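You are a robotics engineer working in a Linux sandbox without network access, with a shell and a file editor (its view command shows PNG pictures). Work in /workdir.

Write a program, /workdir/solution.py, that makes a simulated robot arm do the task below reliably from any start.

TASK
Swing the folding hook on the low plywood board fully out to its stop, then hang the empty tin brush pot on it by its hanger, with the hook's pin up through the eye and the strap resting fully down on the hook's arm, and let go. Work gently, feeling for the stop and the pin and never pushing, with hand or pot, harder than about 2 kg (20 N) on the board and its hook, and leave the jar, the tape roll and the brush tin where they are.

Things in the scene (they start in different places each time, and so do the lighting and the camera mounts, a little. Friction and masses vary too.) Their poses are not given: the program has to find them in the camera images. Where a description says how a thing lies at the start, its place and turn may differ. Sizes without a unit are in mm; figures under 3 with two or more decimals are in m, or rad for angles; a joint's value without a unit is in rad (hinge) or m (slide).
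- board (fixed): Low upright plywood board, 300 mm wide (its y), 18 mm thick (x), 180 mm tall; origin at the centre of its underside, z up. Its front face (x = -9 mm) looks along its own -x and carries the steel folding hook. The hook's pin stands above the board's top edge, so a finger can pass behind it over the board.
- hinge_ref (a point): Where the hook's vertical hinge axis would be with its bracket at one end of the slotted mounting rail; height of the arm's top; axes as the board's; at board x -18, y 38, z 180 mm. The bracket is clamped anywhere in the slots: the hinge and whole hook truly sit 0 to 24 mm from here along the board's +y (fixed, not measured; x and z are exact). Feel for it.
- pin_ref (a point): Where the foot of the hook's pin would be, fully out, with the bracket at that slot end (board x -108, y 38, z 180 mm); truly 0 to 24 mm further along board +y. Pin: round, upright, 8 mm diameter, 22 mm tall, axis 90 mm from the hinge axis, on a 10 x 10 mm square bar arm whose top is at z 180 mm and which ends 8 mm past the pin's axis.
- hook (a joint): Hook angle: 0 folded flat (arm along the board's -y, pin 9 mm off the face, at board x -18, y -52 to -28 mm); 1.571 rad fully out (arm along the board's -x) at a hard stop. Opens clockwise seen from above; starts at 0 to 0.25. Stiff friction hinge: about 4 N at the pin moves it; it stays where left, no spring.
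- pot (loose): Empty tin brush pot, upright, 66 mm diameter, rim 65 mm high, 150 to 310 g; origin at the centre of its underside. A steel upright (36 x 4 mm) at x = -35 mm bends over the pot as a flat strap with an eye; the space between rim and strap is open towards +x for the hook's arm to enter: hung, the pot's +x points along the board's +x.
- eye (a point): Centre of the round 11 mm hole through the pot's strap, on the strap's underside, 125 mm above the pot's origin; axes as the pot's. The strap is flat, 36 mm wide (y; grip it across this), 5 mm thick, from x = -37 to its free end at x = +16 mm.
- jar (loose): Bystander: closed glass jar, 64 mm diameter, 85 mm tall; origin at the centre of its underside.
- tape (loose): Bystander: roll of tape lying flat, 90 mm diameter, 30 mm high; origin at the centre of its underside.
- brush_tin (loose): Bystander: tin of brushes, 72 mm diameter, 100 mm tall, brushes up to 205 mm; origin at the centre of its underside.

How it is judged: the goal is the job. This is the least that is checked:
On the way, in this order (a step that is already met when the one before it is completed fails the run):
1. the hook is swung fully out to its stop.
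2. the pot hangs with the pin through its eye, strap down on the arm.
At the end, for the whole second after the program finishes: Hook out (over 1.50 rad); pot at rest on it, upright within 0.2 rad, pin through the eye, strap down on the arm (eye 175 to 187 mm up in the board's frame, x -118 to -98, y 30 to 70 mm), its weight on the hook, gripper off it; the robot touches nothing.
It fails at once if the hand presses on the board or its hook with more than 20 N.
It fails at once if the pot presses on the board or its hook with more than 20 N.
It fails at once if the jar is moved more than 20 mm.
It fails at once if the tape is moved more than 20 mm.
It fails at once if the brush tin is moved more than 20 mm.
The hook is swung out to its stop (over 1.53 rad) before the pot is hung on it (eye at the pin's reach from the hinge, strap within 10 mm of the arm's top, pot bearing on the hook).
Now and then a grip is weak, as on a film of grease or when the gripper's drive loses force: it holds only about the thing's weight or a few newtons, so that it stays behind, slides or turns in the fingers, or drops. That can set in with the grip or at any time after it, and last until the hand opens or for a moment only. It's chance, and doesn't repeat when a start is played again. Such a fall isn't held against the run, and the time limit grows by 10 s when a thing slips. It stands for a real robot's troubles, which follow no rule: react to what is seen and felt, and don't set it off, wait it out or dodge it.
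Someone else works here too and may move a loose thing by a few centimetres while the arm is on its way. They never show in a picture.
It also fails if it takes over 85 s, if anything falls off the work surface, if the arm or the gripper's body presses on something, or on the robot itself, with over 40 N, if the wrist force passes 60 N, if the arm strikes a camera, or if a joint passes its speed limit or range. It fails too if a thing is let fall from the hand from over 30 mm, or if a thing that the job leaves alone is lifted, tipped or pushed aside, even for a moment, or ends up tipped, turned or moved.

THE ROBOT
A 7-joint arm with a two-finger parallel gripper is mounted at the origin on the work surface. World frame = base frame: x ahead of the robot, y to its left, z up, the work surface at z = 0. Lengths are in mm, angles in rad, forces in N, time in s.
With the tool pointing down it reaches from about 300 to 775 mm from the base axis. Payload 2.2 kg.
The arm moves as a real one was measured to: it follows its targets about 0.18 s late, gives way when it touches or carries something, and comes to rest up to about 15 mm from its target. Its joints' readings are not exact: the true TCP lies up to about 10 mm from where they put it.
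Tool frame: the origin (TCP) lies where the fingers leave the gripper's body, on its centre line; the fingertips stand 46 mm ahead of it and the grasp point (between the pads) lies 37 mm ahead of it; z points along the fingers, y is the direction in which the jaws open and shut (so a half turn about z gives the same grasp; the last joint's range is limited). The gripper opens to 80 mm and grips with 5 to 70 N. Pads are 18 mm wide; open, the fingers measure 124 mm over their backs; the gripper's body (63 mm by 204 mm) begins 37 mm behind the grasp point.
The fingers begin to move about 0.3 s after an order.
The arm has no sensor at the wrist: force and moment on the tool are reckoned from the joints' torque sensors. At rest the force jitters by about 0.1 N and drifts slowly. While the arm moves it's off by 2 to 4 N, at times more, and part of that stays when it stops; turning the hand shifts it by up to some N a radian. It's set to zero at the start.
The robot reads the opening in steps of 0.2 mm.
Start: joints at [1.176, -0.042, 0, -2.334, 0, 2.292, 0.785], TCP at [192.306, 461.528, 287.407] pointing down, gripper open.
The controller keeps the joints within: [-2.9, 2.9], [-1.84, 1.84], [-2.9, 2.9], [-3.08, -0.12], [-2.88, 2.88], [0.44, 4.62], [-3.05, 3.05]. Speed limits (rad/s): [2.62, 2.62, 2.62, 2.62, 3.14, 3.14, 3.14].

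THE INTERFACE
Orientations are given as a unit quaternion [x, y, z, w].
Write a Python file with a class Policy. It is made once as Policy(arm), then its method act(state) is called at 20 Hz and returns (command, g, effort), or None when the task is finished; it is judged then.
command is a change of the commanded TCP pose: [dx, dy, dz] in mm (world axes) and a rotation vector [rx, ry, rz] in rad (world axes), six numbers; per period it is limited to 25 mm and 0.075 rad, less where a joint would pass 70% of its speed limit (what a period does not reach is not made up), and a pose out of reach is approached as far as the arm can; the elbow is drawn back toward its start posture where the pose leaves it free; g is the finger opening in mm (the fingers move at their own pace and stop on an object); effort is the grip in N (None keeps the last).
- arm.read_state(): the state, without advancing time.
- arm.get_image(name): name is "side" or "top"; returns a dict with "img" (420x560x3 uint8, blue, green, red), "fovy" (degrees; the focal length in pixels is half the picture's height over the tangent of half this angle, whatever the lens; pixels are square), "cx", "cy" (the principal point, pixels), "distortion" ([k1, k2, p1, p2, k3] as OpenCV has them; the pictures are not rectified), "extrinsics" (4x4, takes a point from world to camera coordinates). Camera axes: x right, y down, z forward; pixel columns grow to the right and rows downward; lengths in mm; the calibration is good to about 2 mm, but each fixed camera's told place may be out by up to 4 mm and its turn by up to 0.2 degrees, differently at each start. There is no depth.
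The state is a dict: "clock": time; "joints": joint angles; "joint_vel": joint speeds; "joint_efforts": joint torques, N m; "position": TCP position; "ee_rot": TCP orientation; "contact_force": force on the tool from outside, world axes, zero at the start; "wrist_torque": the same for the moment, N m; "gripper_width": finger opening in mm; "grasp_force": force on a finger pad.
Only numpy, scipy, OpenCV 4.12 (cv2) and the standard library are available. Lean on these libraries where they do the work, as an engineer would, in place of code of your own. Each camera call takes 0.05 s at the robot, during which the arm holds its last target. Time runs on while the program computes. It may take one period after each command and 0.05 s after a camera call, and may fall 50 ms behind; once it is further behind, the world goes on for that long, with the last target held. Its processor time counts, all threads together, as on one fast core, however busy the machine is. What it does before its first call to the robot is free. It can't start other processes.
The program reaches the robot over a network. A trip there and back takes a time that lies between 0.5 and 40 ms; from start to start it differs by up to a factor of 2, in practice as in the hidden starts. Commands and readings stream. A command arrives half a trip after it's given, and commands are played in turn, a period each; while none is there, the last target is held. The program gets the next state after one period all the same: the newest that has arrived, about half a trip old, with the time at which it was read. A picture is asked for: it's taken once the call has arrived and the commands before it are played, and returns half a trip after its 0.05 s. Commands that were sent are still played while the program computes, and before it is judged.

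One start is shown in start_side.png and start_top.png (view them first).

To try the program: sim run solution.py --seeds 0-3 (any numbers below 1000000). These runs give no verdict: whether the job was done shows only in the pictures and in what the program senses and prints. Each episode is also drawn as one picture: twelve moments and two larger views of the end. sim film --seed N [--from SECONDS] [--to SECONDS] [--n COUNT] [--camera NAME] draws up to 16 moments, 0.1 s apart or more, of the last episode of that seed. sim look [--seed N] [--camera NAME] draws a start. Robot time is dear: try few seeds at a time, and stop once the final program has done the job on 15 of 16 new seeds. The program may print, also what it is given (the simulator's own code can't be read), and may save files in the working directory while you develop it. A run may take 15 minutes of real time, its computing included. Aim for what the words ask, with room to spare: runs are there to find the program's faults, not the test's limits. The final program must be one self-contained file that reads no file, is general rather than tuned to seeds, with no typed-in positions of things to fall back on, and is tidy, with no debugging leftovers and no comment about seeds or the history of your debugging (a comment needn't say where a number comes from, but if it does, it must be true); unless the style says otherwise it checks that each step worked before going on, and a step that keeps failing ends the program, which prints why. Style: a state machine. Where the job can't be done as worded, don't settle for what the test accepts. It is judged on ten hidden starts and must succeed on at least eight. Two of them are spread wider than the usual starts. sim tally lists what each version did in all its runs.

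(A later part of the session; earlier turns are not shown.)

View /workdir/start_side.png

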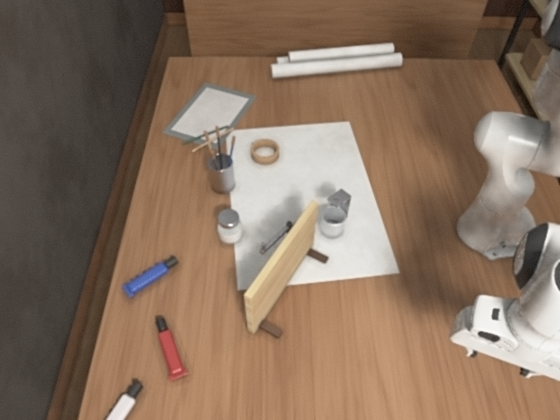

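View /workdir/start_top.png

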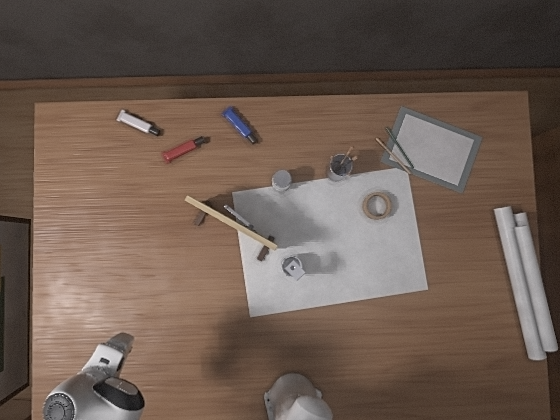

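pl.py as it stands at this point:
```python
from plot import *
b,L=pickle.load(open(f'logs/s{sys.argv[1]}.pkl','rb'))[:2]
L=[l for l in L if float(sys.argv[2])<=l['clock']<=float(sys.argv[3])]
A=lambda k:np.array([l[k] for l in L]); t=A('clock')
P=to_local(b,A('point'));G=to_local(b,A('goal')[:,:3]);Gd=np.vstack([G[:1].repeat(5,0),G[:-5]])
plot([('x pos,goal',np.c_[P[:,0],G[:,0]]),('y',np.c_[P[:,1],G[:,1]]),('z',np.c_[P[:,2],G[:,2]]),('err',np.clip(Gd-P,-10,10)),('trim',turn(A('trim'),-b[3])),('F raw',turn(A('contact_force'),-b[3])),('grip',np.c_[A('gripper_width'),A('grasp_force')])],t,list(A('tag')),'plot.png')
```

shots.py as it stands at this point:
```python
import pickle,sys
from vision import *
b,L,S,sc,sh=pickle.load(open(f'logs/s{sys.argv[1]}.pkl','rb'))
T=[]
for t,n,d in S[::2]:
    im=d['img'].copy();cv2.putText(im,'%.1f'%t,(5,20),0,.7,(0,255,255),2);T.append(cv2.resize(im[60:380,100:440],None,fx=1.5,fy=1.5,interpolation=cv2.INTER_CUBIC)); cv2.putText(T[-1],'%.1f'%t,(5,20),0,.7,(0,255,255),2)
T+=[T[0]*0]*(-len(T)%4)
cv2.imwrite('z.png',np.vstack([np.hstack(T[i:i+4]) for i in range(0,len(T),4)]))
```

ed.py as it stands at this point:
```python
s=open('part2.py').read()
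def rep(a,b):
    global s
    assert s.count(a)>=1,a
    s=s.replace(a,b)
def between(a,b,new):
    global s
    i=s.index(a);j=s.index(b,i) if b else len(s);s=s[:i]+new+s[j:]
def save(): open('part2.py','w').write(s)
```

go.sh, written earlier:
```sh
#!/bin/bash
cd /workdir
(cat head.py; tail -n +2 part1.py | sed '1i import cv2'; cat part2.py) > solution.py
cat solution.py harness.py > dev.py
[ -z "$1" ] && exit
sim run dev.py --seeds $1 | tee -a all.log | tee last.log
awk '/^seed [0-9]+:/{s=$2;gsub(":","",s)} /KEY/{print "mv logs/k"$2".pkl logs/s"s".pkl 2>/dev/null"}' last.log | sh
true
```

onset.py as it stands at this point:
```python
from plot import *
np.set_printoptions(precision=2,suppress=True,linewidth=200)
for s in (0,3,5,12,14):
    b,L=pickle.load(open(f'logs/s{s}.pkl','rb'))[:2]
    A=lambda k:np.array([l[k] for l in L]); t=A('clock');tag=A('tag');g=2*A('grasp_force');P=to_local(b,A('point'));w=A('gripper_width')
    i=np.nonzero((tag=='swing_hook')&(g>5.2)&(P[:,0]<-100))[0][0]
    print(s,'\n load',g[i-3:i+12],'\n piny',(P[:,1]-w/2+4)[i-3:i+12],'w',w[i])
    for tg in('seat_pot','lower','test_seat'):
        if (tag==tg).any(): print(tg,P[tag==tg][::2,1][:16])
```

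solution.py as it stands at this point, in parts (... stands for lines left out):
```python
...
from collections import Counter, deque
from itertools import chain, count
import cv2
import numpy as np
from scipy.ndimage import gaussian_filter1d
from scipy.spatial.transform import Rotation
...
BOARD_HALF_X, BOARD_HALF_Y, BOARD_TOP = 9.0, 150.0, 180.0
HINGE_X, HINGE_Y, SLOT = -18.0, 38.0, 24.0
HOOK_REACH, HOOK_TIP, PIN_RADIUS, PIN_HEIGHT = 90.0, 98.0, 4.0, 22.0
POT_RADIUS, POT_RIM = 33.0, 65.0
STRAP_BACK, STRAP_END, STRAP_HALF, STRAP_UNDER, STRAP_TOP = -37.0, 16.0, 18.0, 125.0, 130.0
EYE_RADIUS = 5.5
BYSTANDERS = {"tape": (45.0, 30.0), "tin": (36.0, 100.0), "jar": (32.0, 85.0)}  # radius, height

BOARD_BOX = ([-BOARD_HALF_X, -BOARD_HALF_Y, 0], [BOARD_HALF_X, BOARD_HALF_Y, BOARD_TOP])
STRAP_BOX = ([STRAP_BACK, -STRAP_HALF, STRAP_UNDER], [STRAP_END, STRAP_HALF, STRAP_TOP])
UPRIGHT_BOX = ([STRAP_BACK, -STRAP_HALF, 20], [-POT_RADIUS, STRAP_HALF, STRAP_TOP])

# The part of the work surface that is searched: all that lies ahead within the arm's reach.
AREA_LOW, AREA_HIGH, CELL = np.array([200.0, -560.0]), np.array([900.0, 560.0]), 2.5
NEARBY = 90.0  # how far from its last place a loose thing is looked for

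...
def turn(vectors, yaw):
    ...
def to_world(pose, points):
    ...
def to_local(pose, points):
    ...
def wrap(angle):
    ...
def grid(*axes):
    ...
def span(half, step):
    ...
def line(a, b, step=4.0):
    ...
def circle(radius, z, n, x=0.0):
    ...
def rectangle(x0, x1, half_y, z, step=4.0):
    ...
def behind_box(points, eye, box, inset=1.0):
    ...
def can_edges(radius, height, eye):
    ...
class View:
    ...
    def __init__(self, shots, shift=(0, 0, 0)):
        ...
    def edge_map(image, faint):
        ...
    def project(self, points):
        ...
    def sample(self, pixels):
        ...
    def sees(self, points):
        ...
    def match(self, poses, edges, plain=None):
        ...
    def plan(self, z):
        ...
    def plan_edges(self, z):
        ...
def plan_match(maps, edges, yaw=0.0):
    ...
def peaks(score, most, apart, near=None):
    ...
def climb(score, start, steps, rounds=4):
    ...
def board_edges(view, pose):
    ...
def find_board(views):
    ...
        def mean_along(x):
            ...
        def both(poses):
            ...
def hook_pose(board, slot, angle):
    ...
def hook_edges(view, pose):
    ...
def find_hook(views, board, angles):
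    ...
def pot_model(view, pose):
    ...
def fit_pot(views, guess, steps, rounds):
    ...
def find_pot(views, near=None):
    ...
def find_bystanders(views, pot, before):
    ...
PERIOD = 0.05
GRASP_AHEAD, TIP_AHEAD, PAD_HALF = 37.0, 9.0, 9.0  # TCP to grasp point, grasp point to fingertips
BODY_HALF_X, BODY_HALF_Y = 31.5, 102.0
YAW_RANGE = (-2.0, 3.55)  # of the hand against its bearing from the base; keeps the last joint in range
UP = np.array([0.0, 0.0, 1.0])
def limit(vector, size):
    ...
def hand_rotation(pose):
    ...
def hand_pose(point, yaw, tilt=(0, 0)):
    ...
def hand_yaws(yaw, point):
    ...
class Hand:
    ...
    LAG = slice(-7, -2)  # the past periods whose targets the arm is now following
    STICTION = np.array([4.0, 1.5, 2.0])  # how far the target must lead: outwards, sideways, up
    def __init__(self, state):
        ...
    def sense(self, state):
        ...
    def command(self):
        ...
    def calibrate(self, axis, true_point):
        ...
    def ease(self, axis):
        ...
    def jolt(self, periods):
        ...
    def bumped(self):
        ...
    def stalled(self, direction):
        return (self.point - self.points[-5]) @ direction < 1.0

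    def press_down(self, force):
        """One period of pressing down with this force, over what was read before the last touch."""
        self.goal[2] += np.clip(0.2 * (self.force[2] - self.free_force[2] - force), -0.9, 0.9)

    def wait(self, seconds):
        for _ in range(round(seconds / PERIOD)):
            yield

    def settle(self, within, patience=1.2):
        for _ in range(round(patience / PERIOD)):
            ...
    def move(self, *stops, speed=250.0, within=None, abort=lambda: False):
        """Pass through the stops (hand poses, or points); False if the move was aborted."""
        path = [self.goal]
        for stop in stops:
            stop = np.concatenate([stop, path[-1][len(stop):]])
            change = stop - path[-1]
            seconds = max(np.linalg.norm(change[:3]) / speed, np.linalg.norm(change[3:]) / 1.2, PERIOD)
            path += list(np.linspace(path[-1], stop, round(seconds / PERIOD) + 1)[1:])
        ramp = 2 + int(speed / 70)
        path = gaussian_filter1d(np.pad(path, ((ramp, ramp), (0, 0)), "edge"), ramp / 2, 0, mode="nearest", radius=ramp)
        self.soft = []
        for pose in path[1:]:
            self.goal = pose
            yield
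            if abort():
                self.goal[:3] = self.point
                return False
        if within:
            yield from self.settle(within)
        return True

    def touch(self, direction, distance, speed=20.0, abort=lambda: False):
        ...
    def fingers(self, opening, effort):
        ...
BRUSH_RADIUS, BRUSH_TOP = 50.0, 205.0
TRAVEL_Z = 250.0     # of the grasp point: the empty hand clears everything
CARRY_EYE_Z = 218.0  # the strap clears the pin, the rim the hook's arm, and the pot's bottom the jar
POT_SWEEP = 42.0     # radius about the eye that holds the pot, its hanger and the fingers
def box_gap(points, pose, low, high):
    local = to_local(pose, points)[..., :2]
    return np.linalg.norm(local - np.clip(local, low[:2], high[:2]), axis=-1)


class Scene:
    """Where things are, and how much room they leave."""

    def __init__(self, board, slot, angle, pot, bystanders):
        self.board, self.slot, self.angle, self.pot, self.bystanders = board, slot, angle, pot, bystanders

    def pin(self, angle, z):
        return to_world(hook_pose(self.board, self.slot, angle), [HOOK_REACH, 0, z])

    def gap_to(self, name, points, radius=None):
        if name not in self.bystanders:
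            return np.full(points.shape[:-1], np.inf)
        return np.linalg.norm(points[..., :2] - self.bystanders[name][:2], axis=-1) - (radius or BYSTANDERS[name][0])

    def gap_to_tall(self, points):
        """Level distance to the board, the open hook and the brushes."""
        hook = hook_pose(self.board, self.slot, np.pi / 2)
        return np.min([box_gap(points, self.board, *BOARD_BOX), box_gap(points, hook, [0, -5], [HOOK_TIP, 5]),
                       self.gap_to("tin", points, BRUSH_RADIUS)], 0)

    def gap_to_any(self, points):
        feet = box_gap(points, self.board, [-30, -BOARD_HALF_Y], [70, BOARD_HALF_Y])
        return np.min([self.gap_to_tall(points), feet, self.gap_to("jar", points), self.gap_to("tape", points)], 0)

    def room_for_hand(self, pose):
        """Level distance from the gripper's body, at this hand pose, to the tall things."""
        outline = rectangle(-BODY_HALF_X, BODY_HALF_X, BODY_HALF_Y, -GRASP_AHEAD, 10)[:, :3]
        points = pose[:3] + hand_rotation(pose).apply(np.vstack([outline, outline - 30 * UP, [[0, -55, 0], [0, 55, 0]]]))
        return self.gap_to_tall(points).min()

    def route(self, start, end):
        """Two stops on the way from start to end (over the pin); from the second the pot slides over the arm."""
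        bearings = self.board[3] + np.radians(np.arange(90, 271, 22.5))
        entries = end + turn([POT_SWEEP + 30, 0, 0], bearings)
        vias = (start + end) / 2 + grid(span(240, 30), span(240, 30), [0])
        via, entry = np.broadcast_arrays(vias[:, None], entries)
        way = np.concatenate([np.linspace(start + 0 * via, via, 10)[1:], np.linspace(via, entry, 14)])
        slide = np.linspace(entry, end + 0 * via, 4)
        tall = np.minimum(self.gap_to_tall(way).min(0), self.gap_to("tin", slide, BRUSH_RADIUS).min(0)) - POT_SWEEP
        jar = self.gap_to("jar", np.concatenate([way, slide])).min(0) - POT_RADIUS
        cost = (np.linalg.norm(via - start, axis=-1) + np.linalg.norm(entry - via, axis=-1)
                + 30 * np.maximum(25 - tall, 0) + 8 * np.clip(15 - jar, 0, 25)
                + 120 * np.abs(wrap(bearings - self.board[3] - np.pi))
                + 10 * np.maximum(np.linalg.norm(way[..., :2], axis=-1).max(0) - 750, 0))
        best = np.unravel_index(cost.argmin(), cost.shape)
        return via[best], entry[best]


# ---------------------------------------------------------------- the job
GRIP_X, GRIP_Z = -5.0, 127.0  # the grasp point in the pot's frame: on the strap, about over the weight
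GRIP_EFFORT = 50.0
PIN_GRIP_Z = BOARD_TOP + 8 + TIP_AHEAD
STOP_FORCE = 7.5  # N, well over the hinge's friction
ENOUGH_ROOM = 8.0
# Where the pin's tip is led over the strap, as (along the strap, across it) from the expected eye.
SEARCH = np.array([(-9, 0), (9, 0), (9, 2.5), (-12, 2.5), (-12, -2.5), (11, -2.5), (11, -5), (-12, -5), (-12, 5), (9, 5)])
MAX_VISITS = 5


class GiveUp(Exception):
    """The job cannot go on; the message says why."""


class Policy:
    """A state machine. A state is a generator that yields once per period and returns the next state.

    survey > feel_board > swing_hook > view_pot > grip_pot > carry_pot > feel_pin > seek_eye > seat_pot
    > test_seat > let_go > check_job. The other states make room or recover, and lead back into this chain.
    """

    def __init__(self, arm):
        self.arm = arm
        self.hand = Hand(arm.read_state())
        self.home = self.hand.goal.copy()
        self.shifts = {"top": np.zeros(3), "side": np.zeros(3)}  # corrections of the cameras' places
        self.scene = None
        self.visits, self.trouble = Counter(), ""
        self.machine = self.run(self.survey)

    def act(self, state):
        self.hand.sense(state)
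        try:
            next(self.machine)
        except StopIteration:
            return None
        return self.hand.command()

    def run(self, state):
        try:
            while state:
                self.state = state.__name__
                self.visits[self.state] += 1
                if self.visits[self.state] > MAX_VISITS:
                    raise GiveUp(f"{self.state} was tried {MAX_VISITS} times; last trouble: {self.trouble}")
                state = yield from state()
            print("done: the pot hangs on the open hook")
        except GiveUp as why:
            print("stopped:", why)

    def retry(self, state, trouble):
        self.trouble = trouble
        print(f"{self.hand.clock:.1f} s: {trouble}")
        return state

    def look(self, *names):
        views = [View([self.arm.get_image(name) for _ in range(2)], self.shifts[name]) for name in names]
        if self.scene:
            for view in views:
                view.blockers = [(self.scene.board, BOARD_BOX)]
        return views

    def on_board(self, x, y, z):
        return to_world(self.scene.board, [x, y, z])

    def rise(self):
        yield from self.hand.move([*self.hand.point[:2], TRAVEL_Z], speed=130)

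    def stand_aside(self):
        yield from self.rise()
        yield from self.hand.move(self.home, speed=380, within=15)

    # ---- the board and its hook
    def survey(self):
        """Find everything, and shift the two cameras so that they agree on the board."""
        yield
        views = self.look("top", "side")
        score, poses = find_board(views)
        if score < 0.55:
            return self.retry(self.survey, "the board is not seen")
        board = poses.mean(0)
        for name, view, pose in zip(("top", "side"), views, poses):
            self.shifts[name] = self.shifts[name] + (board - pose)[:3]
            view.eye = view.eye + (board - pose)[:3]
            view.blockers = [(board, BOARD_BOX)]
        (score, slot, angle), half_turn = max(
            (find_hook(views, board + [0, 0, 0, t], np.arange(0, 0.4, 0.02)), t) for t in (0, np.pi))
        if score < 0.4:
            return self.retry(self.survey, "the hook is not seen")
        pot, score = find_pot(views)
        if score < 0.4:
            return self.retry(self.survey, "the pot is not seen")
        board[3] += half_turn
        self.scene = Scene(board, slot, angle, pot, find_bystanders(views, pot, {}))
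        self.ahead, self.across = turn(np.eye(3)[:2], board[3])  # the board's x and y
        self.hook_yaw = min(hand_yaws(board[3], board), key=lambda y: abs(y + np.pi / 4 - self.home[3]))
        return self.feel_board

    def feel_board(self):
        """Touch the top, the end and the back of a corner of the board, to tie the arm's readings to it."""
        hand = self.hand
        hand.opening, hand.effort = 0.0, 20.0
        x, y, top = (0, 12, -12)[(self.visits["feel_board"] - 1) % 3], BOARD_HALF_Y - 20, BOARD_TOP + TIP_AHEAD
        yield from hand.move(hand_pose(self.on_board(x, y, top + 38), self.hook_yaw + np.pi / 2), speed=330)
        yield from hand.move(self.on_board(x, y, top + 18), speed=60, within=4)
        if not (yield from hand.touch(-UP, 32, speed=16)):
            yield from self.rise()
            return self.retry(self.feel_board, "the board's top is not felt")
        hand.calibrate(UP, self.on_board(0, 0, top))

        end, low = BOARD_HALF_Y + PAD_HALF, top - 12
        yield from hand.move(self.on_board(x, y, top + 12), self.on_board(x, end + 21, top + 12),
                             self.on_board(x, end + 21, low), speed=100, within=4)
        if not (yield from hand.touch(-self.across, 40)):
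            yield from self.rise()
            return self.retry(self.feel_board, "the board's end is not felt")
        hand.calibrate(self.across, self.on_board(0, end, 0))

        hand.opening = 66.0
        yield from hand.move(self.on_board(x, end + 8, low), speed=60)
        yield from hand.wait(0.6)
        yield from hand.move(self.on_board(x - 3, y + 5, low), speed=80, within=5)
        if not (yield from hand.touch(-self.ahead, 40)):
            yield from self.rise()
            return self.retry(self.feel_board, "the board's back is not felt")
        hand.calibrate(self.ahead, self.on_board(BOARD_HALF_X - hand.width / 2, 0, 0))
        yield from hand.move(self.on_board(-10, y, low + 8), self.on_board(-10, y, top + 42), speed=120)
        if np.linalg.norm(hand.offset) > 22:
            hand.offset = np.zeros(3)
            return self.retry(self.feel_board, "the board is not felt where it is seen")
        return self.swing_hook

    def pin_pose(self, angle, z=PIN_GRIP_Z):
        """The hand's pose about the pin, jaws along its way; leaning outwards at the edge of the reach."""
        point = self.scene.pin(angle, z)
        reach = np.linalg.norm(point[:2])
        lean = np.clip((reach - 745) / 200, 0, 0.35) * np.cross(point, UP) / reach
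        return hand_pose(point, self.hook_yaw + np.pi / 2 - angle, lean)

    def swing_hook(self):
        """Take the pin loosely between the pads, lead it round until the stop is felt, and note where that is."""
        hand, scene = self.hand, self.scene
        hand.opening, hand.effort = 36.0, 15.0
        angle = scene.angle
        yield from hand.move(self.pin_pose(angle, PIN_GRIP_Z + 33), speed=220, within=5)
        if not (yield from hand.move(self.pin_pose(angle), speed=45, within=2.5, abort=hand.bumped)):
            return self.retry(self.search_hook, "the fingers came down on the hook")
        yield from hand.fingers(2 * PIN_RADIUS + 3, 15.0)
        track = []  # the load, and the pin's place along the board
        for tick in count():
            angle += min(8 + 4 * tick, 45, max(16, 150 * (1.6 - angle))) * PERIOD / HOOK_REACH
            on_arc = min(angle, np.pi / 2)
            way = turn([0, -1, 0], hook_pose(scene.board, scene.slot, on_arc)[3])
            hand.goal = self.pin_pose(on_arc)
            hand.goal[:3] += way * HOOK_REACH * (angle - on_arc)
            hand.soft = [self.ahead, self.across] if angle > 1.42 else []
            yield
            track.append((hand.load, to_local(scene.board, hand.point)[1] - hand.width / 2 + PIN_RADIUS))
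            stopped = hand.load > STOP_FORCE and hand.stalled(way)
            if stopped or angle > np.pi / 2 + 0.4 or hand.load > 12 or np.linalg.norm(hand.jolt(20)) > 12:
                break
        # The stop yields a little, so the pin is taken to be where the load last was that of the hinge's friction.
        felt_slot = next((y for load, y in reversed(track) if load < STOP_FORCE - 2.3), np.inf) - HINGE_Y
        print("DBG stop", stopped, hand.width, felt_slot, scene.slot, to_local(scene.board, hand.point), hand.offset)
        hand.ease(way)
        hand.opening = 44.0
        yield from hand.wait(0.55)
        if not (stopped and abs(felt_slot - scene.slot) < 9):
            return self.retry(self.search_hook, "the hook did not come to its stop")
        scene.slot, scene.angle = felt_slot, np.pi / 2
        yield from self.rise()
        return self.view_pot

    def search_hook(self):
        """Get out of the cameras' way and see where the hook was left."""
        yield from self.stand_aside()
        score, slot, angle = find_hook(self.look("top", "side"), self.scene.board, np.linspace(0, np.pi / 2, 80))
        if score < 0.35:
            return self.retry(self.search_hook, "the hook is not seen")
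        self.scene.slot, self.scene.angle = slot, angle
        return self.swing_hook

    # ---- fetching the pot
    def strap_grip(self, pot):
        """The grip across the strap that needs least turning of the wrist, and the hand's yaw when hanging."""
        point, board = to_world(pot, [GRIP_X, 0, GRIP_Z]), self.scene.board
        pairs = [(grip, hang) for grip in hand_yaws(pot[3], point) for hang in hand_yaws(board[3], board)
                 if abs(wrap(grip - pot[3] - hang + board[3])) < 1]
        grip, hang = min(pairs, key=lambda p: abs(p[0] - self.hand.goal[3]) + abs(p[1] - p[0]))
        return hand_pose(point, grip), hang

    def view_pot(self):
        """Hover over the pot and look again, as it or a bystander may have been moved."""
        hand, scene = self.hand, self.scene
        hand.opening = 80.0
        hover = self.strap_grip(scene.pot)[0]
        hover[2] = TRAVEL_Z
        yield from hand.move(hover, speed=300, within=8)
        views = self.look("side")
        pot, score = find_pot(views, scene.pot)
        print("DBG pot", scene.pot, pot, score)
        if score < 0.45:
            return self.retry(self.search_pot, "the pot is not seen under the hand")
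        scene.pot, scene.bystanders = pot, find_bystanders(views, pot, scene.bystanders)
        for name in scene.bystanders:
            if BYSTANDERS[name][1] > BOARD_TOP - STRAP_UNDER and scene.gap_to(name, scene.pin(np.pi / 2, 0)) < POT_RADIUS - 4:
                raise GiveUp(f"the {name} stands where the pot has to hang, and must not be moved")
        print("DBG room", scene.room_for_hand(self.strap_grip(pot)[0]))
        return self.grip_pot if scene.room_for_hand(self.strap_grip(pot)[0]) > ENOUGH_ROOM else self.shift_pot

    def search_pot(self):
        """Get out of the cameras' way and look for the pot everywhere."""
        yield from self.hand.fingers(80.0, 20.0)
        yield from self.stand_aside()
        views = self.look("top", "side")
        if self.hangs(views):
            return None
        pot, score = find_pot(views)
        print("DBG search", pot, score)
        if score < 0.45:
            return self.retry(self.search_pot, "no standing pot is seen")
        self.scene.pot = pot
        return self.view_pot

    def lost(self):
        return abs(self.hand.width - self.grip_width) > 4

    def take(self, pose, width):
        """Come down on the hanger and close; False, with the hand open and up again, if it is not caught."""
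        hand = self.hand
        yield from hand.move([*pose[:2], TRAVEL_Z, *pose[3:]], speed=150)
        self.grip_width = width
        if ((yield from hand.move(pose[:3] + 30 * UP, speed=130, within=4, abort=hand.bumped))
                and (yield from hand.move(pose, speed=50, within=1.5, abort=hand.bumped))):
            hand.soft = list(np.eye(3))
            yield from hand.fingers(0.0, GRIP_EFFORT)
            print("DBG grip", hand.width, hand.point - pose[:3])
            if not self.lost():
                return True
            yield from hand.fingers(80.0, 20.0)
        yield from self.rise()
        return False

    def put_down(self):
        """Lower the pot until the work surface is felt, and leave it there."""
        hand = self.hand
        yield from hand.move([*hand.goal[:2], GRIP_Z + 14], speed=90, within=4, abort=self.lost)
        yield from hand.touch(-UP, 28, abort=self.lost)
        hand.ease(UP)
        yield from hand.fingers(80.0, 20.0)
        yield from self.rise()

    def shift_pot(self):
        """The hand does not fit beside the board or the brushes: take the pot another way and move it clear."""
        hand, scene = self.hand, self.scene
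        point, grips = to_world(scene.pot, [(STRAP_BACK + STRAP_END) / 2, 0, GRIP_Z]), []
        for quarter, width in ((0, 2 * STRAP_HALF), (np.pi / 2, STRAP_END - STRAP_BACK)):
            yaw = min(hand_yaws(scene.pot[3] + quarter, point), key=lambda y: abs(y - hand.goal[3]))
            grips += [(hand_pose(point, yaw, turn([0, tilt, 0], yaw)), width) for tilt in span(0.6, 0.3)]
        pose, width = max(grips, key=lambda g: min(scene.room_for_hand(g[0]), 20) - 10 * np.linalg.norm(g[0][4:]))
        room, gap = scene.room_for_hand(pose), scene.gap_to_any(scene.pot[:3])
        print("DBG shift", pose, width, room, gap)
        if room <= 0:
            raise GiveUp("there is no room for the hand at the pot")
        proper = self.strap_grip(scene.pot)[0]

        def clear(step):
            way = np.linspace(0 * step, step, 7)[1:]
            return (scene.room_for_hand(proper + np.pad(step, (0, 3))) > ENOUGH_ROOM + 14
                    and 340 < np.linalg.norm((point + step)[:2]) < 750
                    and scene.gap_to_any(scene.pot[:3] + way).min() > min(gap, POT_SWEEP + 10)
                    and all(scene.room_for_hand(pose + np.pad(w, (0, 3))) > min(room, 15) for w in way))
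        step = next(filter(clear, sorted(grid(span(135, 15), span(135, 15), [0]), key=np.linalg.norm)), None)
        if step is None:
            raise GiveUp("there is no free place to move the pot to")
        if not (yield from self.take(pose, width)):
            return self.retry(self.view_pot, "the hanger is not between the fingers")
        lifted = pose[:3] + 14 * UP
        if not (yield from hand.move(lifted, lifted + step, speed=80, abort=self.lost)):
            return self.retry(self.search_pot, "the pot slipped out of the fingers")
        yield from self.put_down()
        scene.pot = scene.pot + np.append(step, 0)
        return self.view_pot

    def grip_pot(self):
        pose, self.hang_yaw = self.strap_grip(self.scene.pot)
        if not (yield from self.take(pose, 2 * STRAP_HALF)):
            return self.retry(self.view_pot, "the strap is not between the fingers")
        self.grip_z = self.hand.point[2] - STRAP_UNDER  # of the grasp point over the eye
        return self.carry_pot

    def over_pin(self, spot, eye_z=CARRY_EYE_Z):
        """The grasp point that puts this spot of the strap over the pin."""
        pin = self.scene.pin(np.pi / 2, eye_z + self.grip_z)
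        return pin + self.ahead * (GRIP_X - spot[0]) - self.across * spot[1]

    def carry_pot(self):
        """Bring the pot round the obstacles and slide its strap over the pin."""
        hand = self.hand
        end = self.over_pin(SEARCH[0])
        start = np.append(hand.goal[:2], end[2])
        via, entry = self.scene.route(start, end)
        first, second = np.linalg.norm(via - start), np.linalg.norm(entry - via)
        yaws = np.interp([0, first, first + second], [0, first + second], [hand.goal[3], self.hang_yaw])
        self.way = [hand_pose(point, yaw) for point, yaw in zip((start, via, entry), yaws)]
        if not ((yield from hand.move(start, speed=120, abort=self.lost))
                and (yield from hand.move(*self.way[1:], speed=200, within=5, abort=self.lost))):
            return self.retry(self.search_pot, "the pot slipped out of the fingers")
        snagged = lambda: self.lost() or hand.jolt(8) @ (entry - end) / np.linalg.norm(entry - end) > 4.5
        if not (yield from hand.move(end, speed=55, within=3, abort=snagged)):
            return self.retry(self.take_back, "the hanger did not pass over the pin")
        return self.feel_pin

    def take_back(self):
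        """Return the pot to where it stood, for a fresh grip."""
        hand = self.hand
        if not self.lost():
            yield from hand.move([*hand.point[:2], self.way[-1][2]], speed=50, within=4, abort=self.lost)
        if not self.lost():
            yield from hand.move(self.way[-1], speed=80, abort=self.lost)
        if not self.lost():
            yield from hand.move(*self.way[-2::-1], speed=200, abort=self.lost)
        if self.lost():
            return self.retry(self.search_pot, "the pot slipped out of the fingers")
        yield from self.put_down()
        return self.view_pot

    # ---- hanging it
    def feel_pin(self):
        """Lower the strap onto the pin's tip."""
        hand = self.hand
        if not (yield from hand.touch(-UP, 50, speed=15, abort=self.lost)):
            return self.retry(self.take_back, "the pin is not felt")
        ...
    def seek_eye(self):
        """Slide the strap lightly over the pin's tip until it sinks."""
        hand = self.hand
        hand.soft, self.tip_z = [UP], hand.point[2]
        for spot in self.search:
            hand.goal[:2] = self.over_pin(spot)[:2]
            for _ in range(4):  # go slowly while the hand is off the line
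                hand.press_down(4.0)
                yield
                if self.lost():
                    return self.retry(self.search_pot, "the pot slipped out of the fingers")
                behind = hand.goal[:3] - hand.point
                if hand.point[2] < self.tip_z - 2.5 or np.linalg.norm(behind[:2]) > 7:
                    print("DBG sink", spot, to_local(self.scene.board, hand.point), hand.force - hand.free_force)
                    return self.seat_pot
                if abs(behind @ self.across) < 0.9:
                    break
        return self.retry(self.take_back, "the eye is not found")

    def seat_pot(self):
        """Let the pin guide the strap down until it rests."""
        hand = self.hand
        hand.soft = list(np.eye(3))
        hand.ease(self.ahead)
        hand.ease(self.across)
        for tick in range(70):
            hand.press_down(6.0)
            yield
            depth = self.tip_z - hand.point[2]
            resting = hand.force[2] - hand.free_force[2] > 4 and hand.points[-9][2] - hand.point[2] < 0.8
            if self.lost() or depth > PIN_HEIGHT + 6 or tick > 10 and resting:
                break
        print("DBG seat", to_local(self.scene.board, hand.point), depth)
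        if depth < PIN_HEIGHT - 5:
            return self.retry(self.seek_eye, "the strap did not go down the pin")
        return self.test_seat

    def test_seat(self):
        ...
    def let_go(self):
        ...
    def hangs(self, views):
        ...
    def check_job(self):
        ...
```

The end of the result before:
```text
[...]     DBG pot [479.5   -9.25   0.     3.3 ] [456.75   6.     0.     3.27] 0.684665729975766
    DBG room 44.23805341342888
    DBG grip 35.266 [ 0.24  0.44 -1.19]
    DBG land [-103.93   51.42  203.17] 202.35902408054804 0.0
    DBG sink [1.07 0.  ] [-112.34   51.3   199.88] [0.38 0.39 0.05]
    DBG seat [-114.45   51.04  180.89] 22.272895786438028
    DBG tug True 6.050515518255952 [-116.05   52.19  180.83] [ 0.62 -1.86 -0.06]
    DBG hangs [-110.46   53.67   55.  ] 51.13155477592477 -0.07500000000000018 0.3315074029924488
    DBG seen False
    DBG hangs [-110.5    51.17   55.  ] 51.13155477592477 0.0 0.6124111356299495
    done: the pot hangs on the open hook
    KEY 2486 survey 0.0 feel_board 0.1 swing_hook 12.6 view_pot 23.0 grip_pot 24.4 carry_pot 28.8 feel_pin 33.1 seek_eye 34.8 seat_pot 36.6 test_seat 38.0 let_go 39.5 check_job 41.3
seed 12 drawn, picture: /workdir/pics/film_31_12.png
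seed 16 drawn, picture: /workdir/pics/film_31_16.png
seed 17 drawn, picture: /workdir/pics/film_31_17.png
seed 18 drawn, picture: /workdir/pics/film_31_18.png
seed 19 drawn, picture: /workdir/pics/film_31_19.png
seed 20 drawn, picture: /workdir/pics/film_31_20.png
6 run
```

```bash
cd /workdir; python3 pl.py 18 22 35; python3 shots.py 18; mv z.png z18.png; sim film --seed 18 --from 23.5 --to 33 --n 16 --camera side; cat > zz.py <<'E'
import pickle,sys
ns={};exec(open('solution.py').read(),ns);globals().update(ns)
b,L,S,sc,sh=pickle.load(open('logs/s16.pkl','rb'))
T=[]
for k in (0,2,4,6,8):
    t,n,d=S[k];v=View([S[k][2],S[k+1][2]],sh[n]);p=sc['pot'];c=v.project(p[:3]+[0,0,65])
    T.append(cv2.resize(cv2.getRectSubPix(d['img'],(80,80),tuple(map(float,c))),None,fx=4,fy=4,interpolation=cv2.INTER_CUBIC))
cv2.imwrite('z.png',np.hstack(T))
E
python3 zz.py; ls -t pics | head -1
```

View /workdir/plot.png

View /workdir/z.png

View /workdir/z18.png

```text
picture: /workdir/pics/part_1_18.png
part_1_18.png
```

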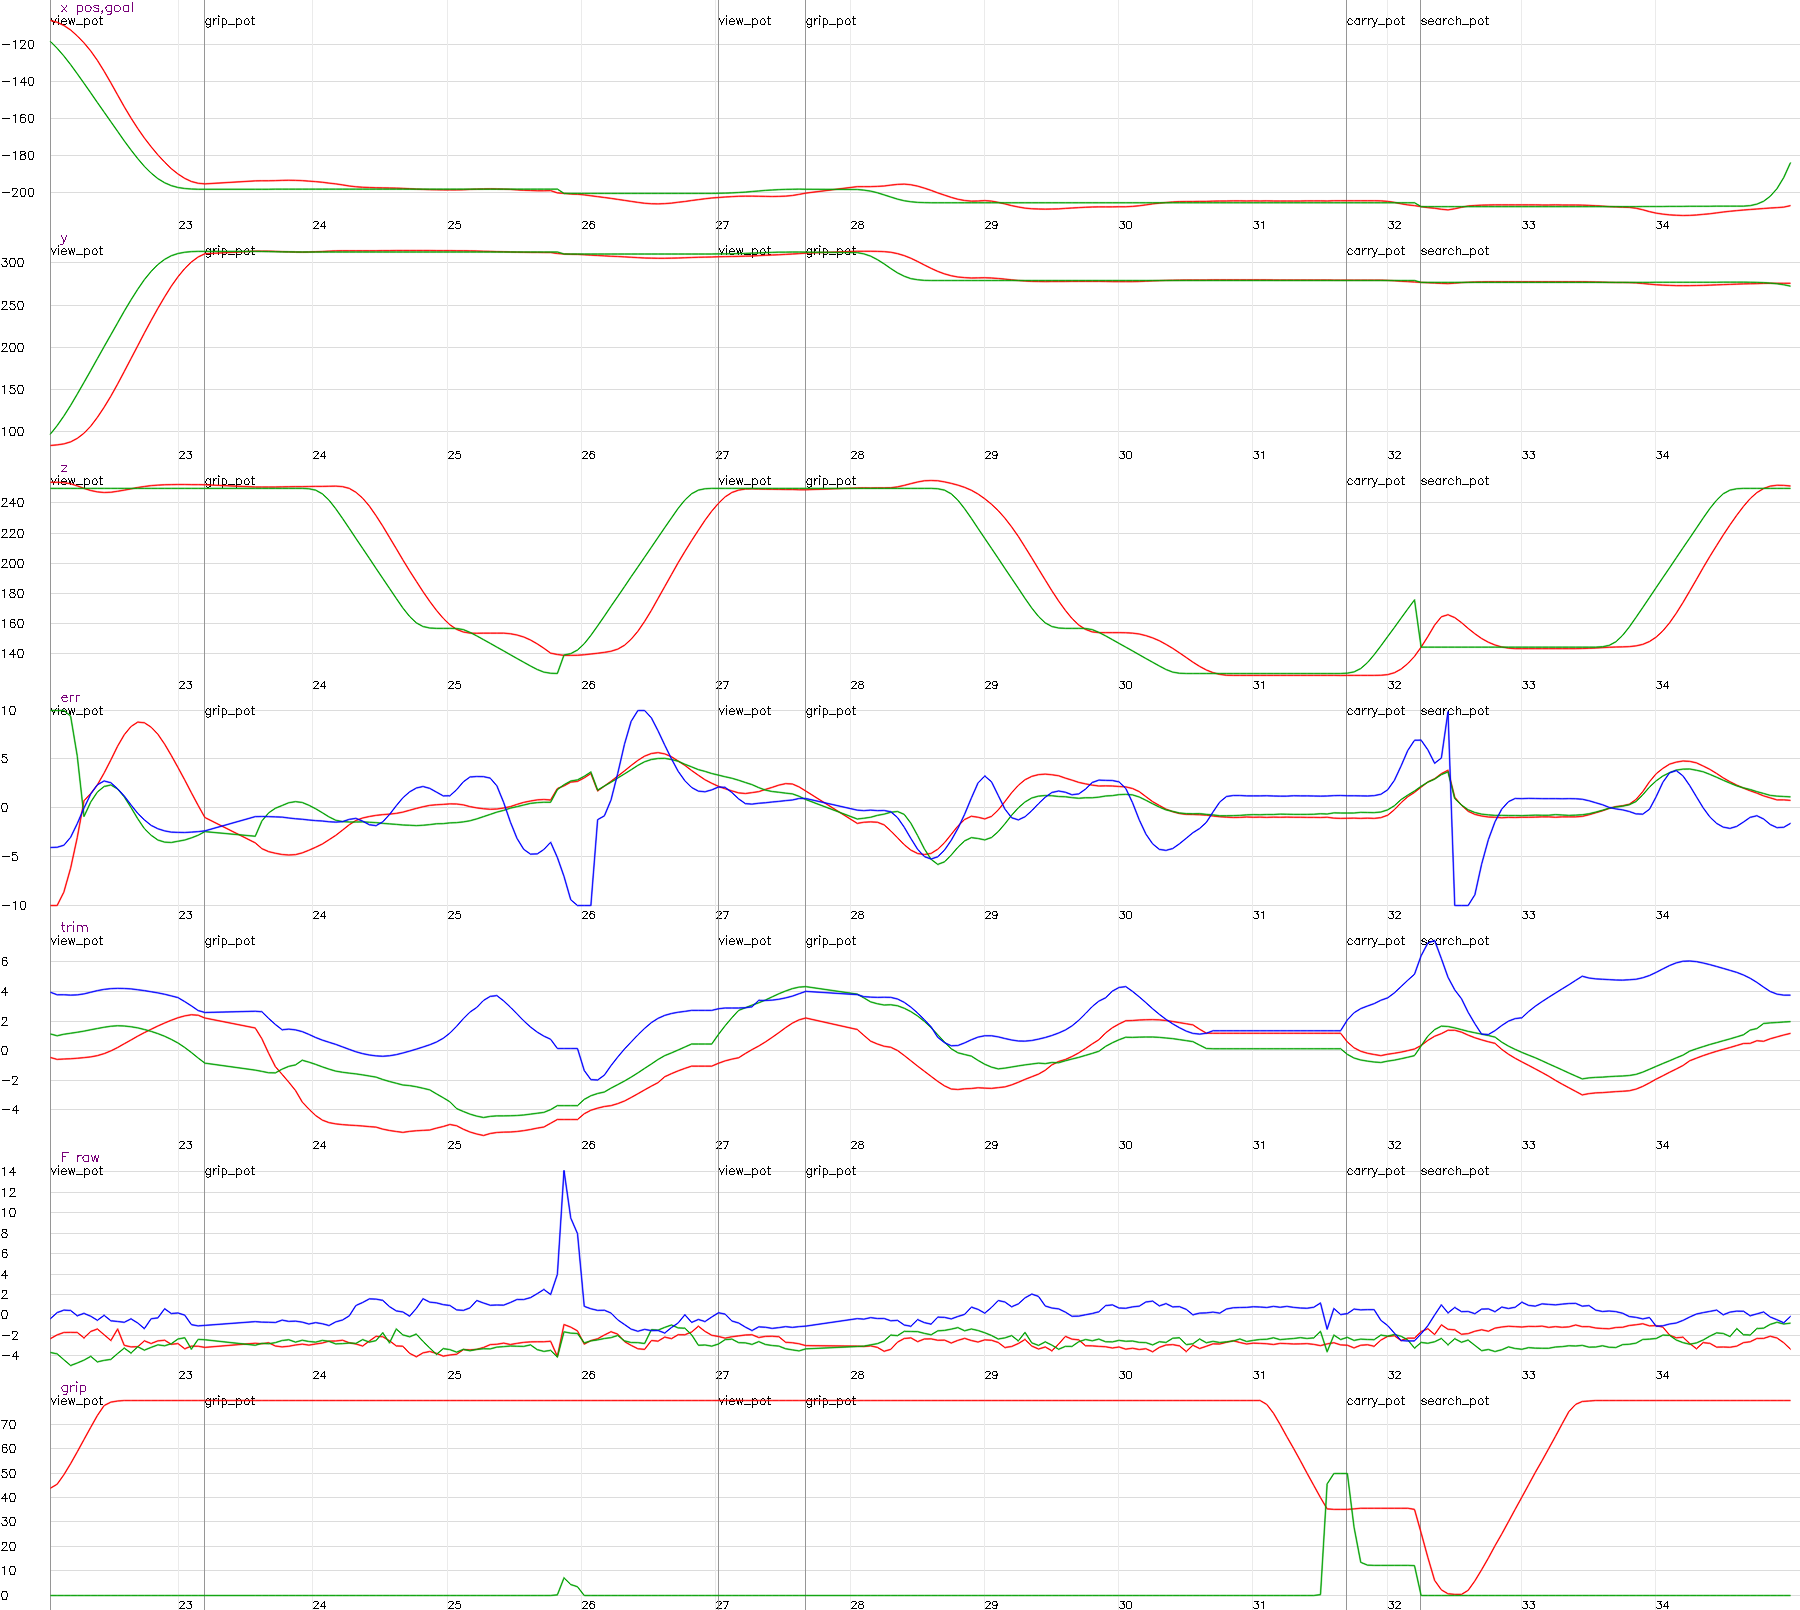

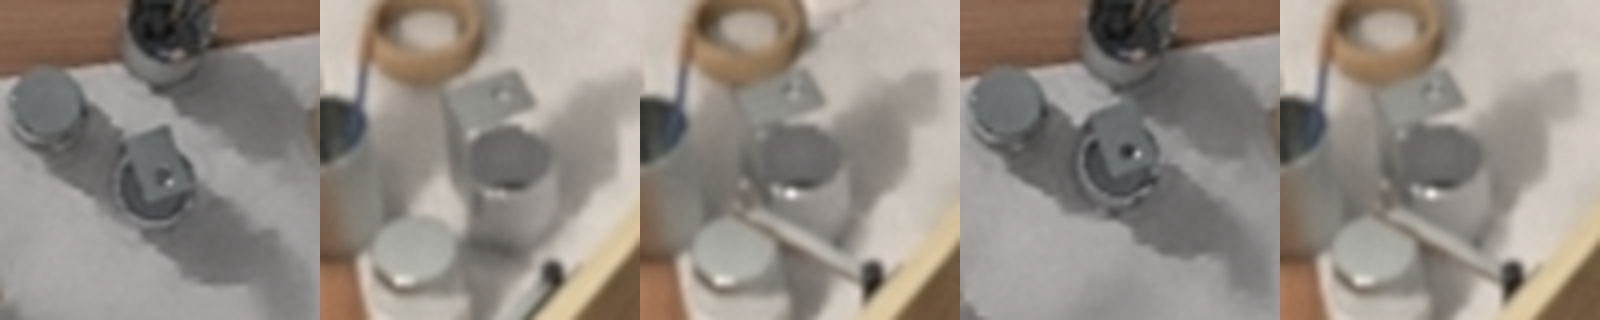

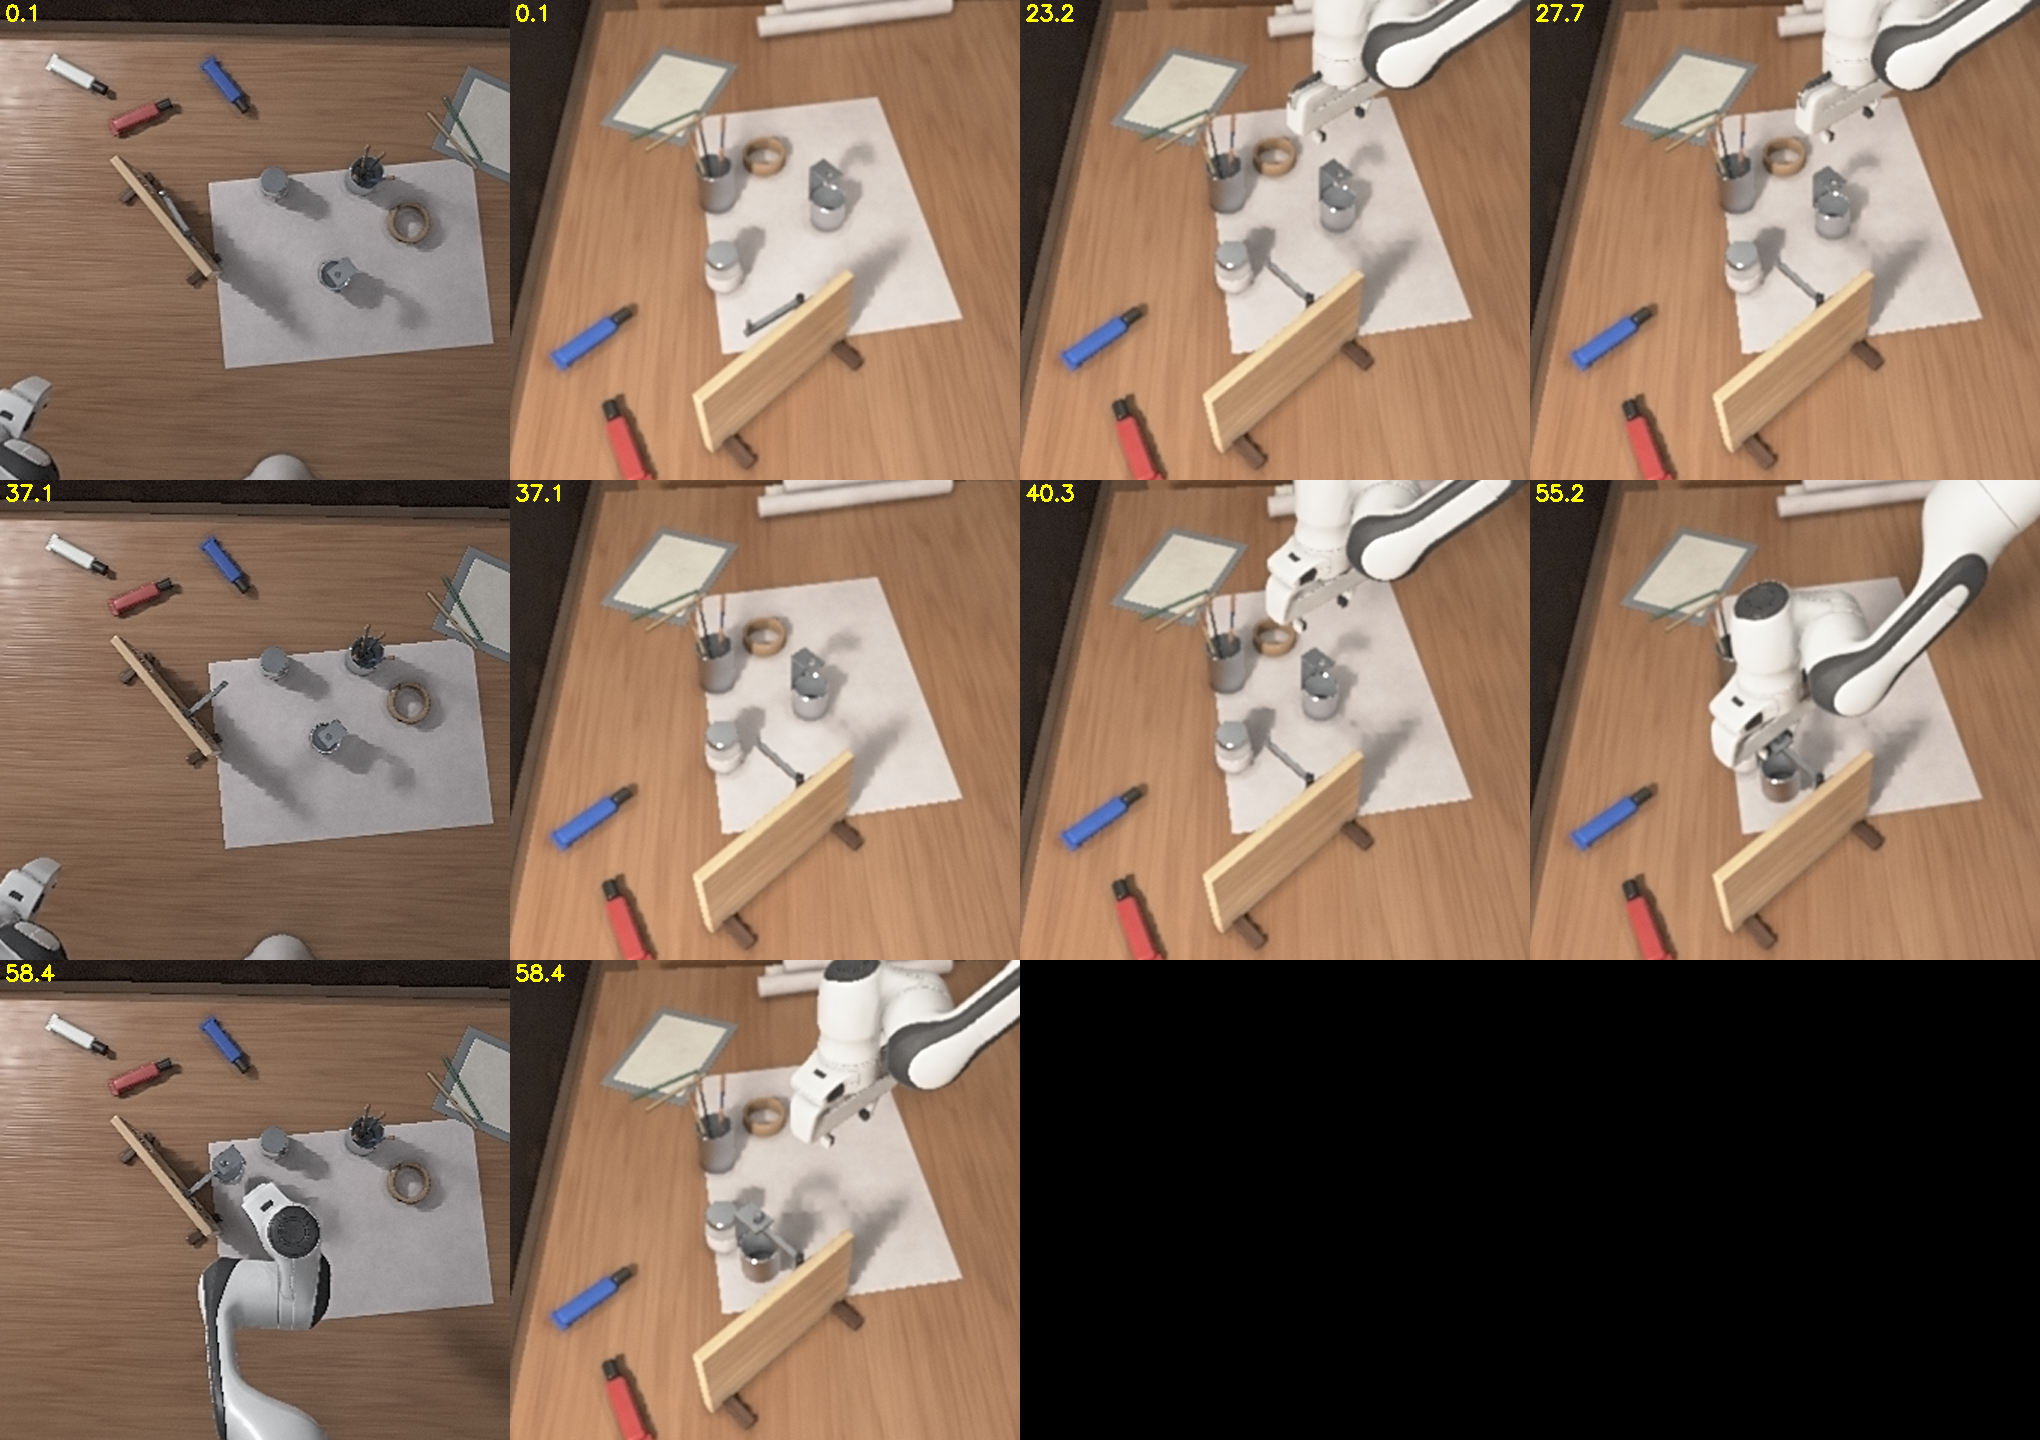

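```bash
cd /workdir; python3 - <<'E'
from ed import *
rep('''    def wait(self''','''    def boxes(self):
        """The space that the fingers, the gripper's body and the wrist take up, as (pose, box)."""
        pose, finger = np.append(self.point, self.goal[3]), self.width / 2
        return [(pose, ([-PAD_HALF, y0, -TIP_AHEAD], [PAD_HALF, y1, GRASP_AHEAD]))
                for y0, y1 in ((finger, finger + 18), (-finger - 18, -finger))] + [
            (pose, ([-BODY_HALF_X, -BODY_HALF_Y, GRASP_AHEAD], [BODY_HALF_X, BODY_HALF_Y, 105])),
            (pose, ([-45, -45, 105], [45, 45, 280]))]

    def wait(self''')
rep('''            if abort():
                self.goal[:3] = self.point
                return False
''','''            if abort():
                return False
''')
rep("view.blockers = [(self.scene.board, BOARD_BOX)]","view.blockers = self.scene.boxes() + self.hand.boxes()")
rep('''    def gap_to(self''','''    def boxes(self):
        return [(self.board, BOARD_BOX), (hook_pose(self.board, self.slot, self.angle), HOOK_BOX)]

    def gap_to(self''')
rep("box_gap(points, hook, [0, -5], [HOOK_TIP, 5])","box_gap(points, hook, *HOOK_BOX)")
rep('''        yield from self.hand.move([*self.hand.point[:2], TRAVEL_Z], speed=130)''','''        self.hand.goal[2] = max(self.hand.goal[2], self.hand.point[2])
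        yield from self.hand.move([*self.hand.point[:2], TRAVEL_Z], speed=130)''')
rep('''        if score < 0.45:
            return self.retry(self.search_pot, "the pot is not seen under''','''        if score < (0.3 if abs(wrap(pot[3] - scene.pot[3])) < 0.3 else 0.45):
            return self.retry(self.search_pot, "the pot is not seen under''')
between("    def take(self","    def shift_pot",'''    def weak(self):
        return self.hand.load / 2 < 0.6 * GRIP_EFFORT

    def pot_moved(self):
        """Whether what the hand leaves in sight of the pot fits clearly better somewhere else."""
        views, pot = self.look("side"), self.scene.pot
        here = fit_pot(views, pot, (1.5, 1.5, 0, 0), 2)[1]
        around = pot + grid(span(48, 3), span(48, 3), [0], [0])
        other, there = fit_pot(views, around[views[0].match(around, *pot_model(views[0], pot)).argmax()], (1, 1, 0, 0), 2)
        print("DBG moved", here, there, other - pot)
        return there > here + 0.08

    def take(self, pose, width):
        """Come down on the hanger and close; False, with the hand open and up again, if it is not caught."""
        hand = self.hand
        self.grip_width = width
        yield from hand.move([*pose[:2], TRAVEL_Z, *pose[3:]], speed=150)
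        if ((yield from hand.move(pose[:3] + 30 * UP, speed=130, within=4, abort=hand.bumped)) and not self.pot_moved()
                and (yield from hand.move(pose, speed=45, within=2, abort=hand.bumped)) and not self.pot_moved()):
            hand.soft = list(np.eye(3))
            yield from hand.fingers(0.0, GRIP_EFFORT)
            print("DBG grip", hand.width, hand.point - pose[:3])
            if not self.lost():
                return True
            yield from hand.fingers(80.0, GRIP_EFFORT)
        yield from self.rise()
        return False

    def put_down(self):
        """Lower the pot until the work surface is felt, and leave it there."""
        hand = self.hand
        hand.goal[2] = min(hand.goal[2], hand.point[2] + 10)
        yield from hand.move([*hand.goal[:2], min(hand.goal[2], GRIP_Z + 12)], speed=100, within=4, abort=self.lost)
        if not self.lost():
            yield from hand.touch(-UP, 16, abort=lambda: self.lost() or hand.point[2] < GRIP_Z - 8)
            hand.ease(UP)
        self.scene.pot = np.array([*hand.point[:2], 0, hand.goal[3] + self.grip_turn])
        yield from hand.fingers(80.0, GRIP_EFFORT)
        yield from self.rise()
        return self.view_pot

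''')
rep("        self.grip_width = width\n","        self.grip_width, self.grip_turn = width, self.scene.pot[3] - pose[3]\n")
between("        if not (yield from hand.move(lifted,","    def grip_pot",'''        if not (yield from hand.move(lifted, lifted + step, speed=80, abort=self.lost)):
            return self.retry(self.put_down, "the pot slipped out of the fingers")
        return self.put_down

''')
rep("the hanger is not between the fingers","the pot is no longer where it was seen")
rep("the strap is not between the fingers","the pot is no longer where it was seen")
between("        if not ((yield from hand.move(start, speed=120","        snagged =",'''        if not ((yield from hand.move(start, speed=120, abort=self.must_land))
                and (yield from hand.move(*self.way[1:], speed=200, within=5, abort=self.must_land))):
            return self.after_slip()
''')
rep('''            return self.retry(self.take_back, "the hanger did not''','''            hand.goal[:3] = hand.point
            return self.retry(self.take_back, "the hanger did not''')
rep('''    def carry_pot(self''','''    def must_land(self):
        """Whether the pot is lost, or the grip has weakened over a free place."""
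        return self.lost() or self.weak() and self.scene.gap_to_any(self.hand.goal[:3]) > POT_SWEEP + 5

    def after_slip(self):
        if not self.lost():
            return self.retry(self.put_down, "the grip has weakened")
        return self.retry(self.search_pot, "the pot slipped out of the fingers")

    def carry_pot(self''')
between("        if not self.lost():\n            yield from hand.move([*hand.point[:2], self.way","    # ---- hanging it",'''        back = (not self.lost()
                and (yield from hand.move([*hand.point[:2], self.way[-1][2]], speed=50, within=4, abort=self.lost))
                and (yield from hand.move(self.way[-1], speed=80, abort=self.lost))
                and (yield from hand.move(*self.way[-2::-1], speed=200, abort=self.must_land)))
        return self.put_down if back else self.after_slip()

''')
rep('''                if self.lost():
                    return self.retry(self.search_pot, "the pot slipped out of the fingers")''','''                if self.lost():
                    return self.after_slip()''')
rep("hand.press_down(4.0)","hand.press_down(2.5 if self.weak() else 4.0)")
rep("hand.press_down(6.0)","hand.press_down(4.5 if self.weak() else 6.0)")
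rep('''        yield from self.hand.fingers(80.0, 20.0)
        yield from self.stand_aside()''','''        self.hand.opening = 80.0
        yield from self.stand_aside()''')
save()
E
sed -i 's/^STRAP_BOX = /HOOK_BOX = ([0, -5, BOARD_TOP - 10], [HOOK_TIP, 5, BOARD_TOP])\n&/' part1.py
./go.sh
cat > th.py <<'E'
import pickle,sys,types
ns={};exec(open('solution.py').read(),ns);globals().update(ns)
np.set_printoptions(precision=2,suppress=True,linewidth=200)
for s in (12,17,18,19,20):
    b,L,S,sc,sh=pickle.load(open(f'logs/s{s}.pkl','rb'));scene=Scene(**sc)
    for k in range(4,len(S),2):
        t,n,d=S[k];l=[l for l in L if l['clock']==t][0]
        if n!='side': continue
        v=View([S[k][2],S[k+1][2]],sh[n]);h=types.SimpleNamespace(point=l['point'],goal=l['goal'],width=l['gripper_width'])
        v.blockers=scene.boxes()+Hand.boxes(h)
        r=[]
        for dx,dz in((0,0),(0,22),(0,-22),(20,0),(-20,0)):
            hung=np.append(scene.pin(np.pi/2,55+dz)+turn([dx,0,0],b[3]),b[3]);r.append(fit_pot([v],hung,(2,2,0,.1),3)[1])
        print(s,'%.1f'%t,l['tag'],np.array(r),'hook',np.array(find_hook([v],b,np.linspace(1,np.pi/2,20))),'pot near old %.2f'%find_pot([v],scene.pot)[1])
E
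python3 th.py
```

```text
12 24.2 grip_pot [0.11 0.09 0.14 0.09 0.07] hook [ 0.82 10.    1.57] pot near old 0.72
12 40.6 let_go [0.54 0.44 0.36 0.1  0.33] hook [ 0.62 12.    1.51] pot near old 0.35
12 43.7 check_job [0.66 0.33 0.41 0.11 0.31] hook [ 0.42 15.    1.24] pot near old 0.42
17 23.8 grip_pot [ 0.13  0.17  0.07 -0.09  0.24] hook [0.7  7.   1.57] pot near old 0.80
17 39.2 let_go [0.43 0.27 0.23 0.17 0.23] hook [0.55 7.   1.57] pot near old 0.21
17 42.4 check_job [0.58 0.25 0.13 0.06 0.28] hook [0.63 7.   1.57] pot near old 0.06
18 23.2 grip_pot [0.07 0.08 0.16 0.05 0.03] hook [ 0.77 24.    1.57] pot near old 0.65
18 27.7 grip_pot [0.07 0.07 0.16 0.07 0.04] hook [ 0.75 24.    1.57] pot near old 0.60
18 37.1 view_pot [0.07 0.07 0.16 0.08 0.03] hook [ 0.71 24.    1.57] pot near old 0.57
18 40.3 grip_pot [0.06 0.07 0.08 0.07 0.04] hook [ 0.77 24.    1.57] pot near old 0.60
18 55.2 let_go [0.78 0.38 0.32 0.04 0.24] hook [ 0.41 22.    1.12] pot near old 0.31
18 58.4 check_job [0.72 0.3  0.18 0.06 0.21] hook [ 0.34 23.    1.36] pot near old 0.13
19 22.6 grip_pot [0.25 0.27 0.39 0.08 0.27] hook [ 0.89 10.    1.57] pot near old 0.60
19 38.0 let_go [0.48 0.41 0.32 0.14 0.31] hook [ 0.34 10.    1.54] pot near old 0.24
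19 41.1 check_job [0.49 0.29 0.3  0.02 0.21] hook [ 0.48 10.    1.57] pot near old 0.12
20 24.4 grip_pot [ 0.11  0.04  0.23  0.25 -0.02] hook [ 0.67 11.    1.57] pot near old 0.68
20 39.5 let_go [0.65 0.25 0.19 0.13 0.2 ] hook [ 0.47 10.    1.12] pot near old 0.23
20 42.6 check_job [0.58 0.28 0.17 0.05 0.28] hook [ 0.42 13.    1.54] pot near old 0.23
```

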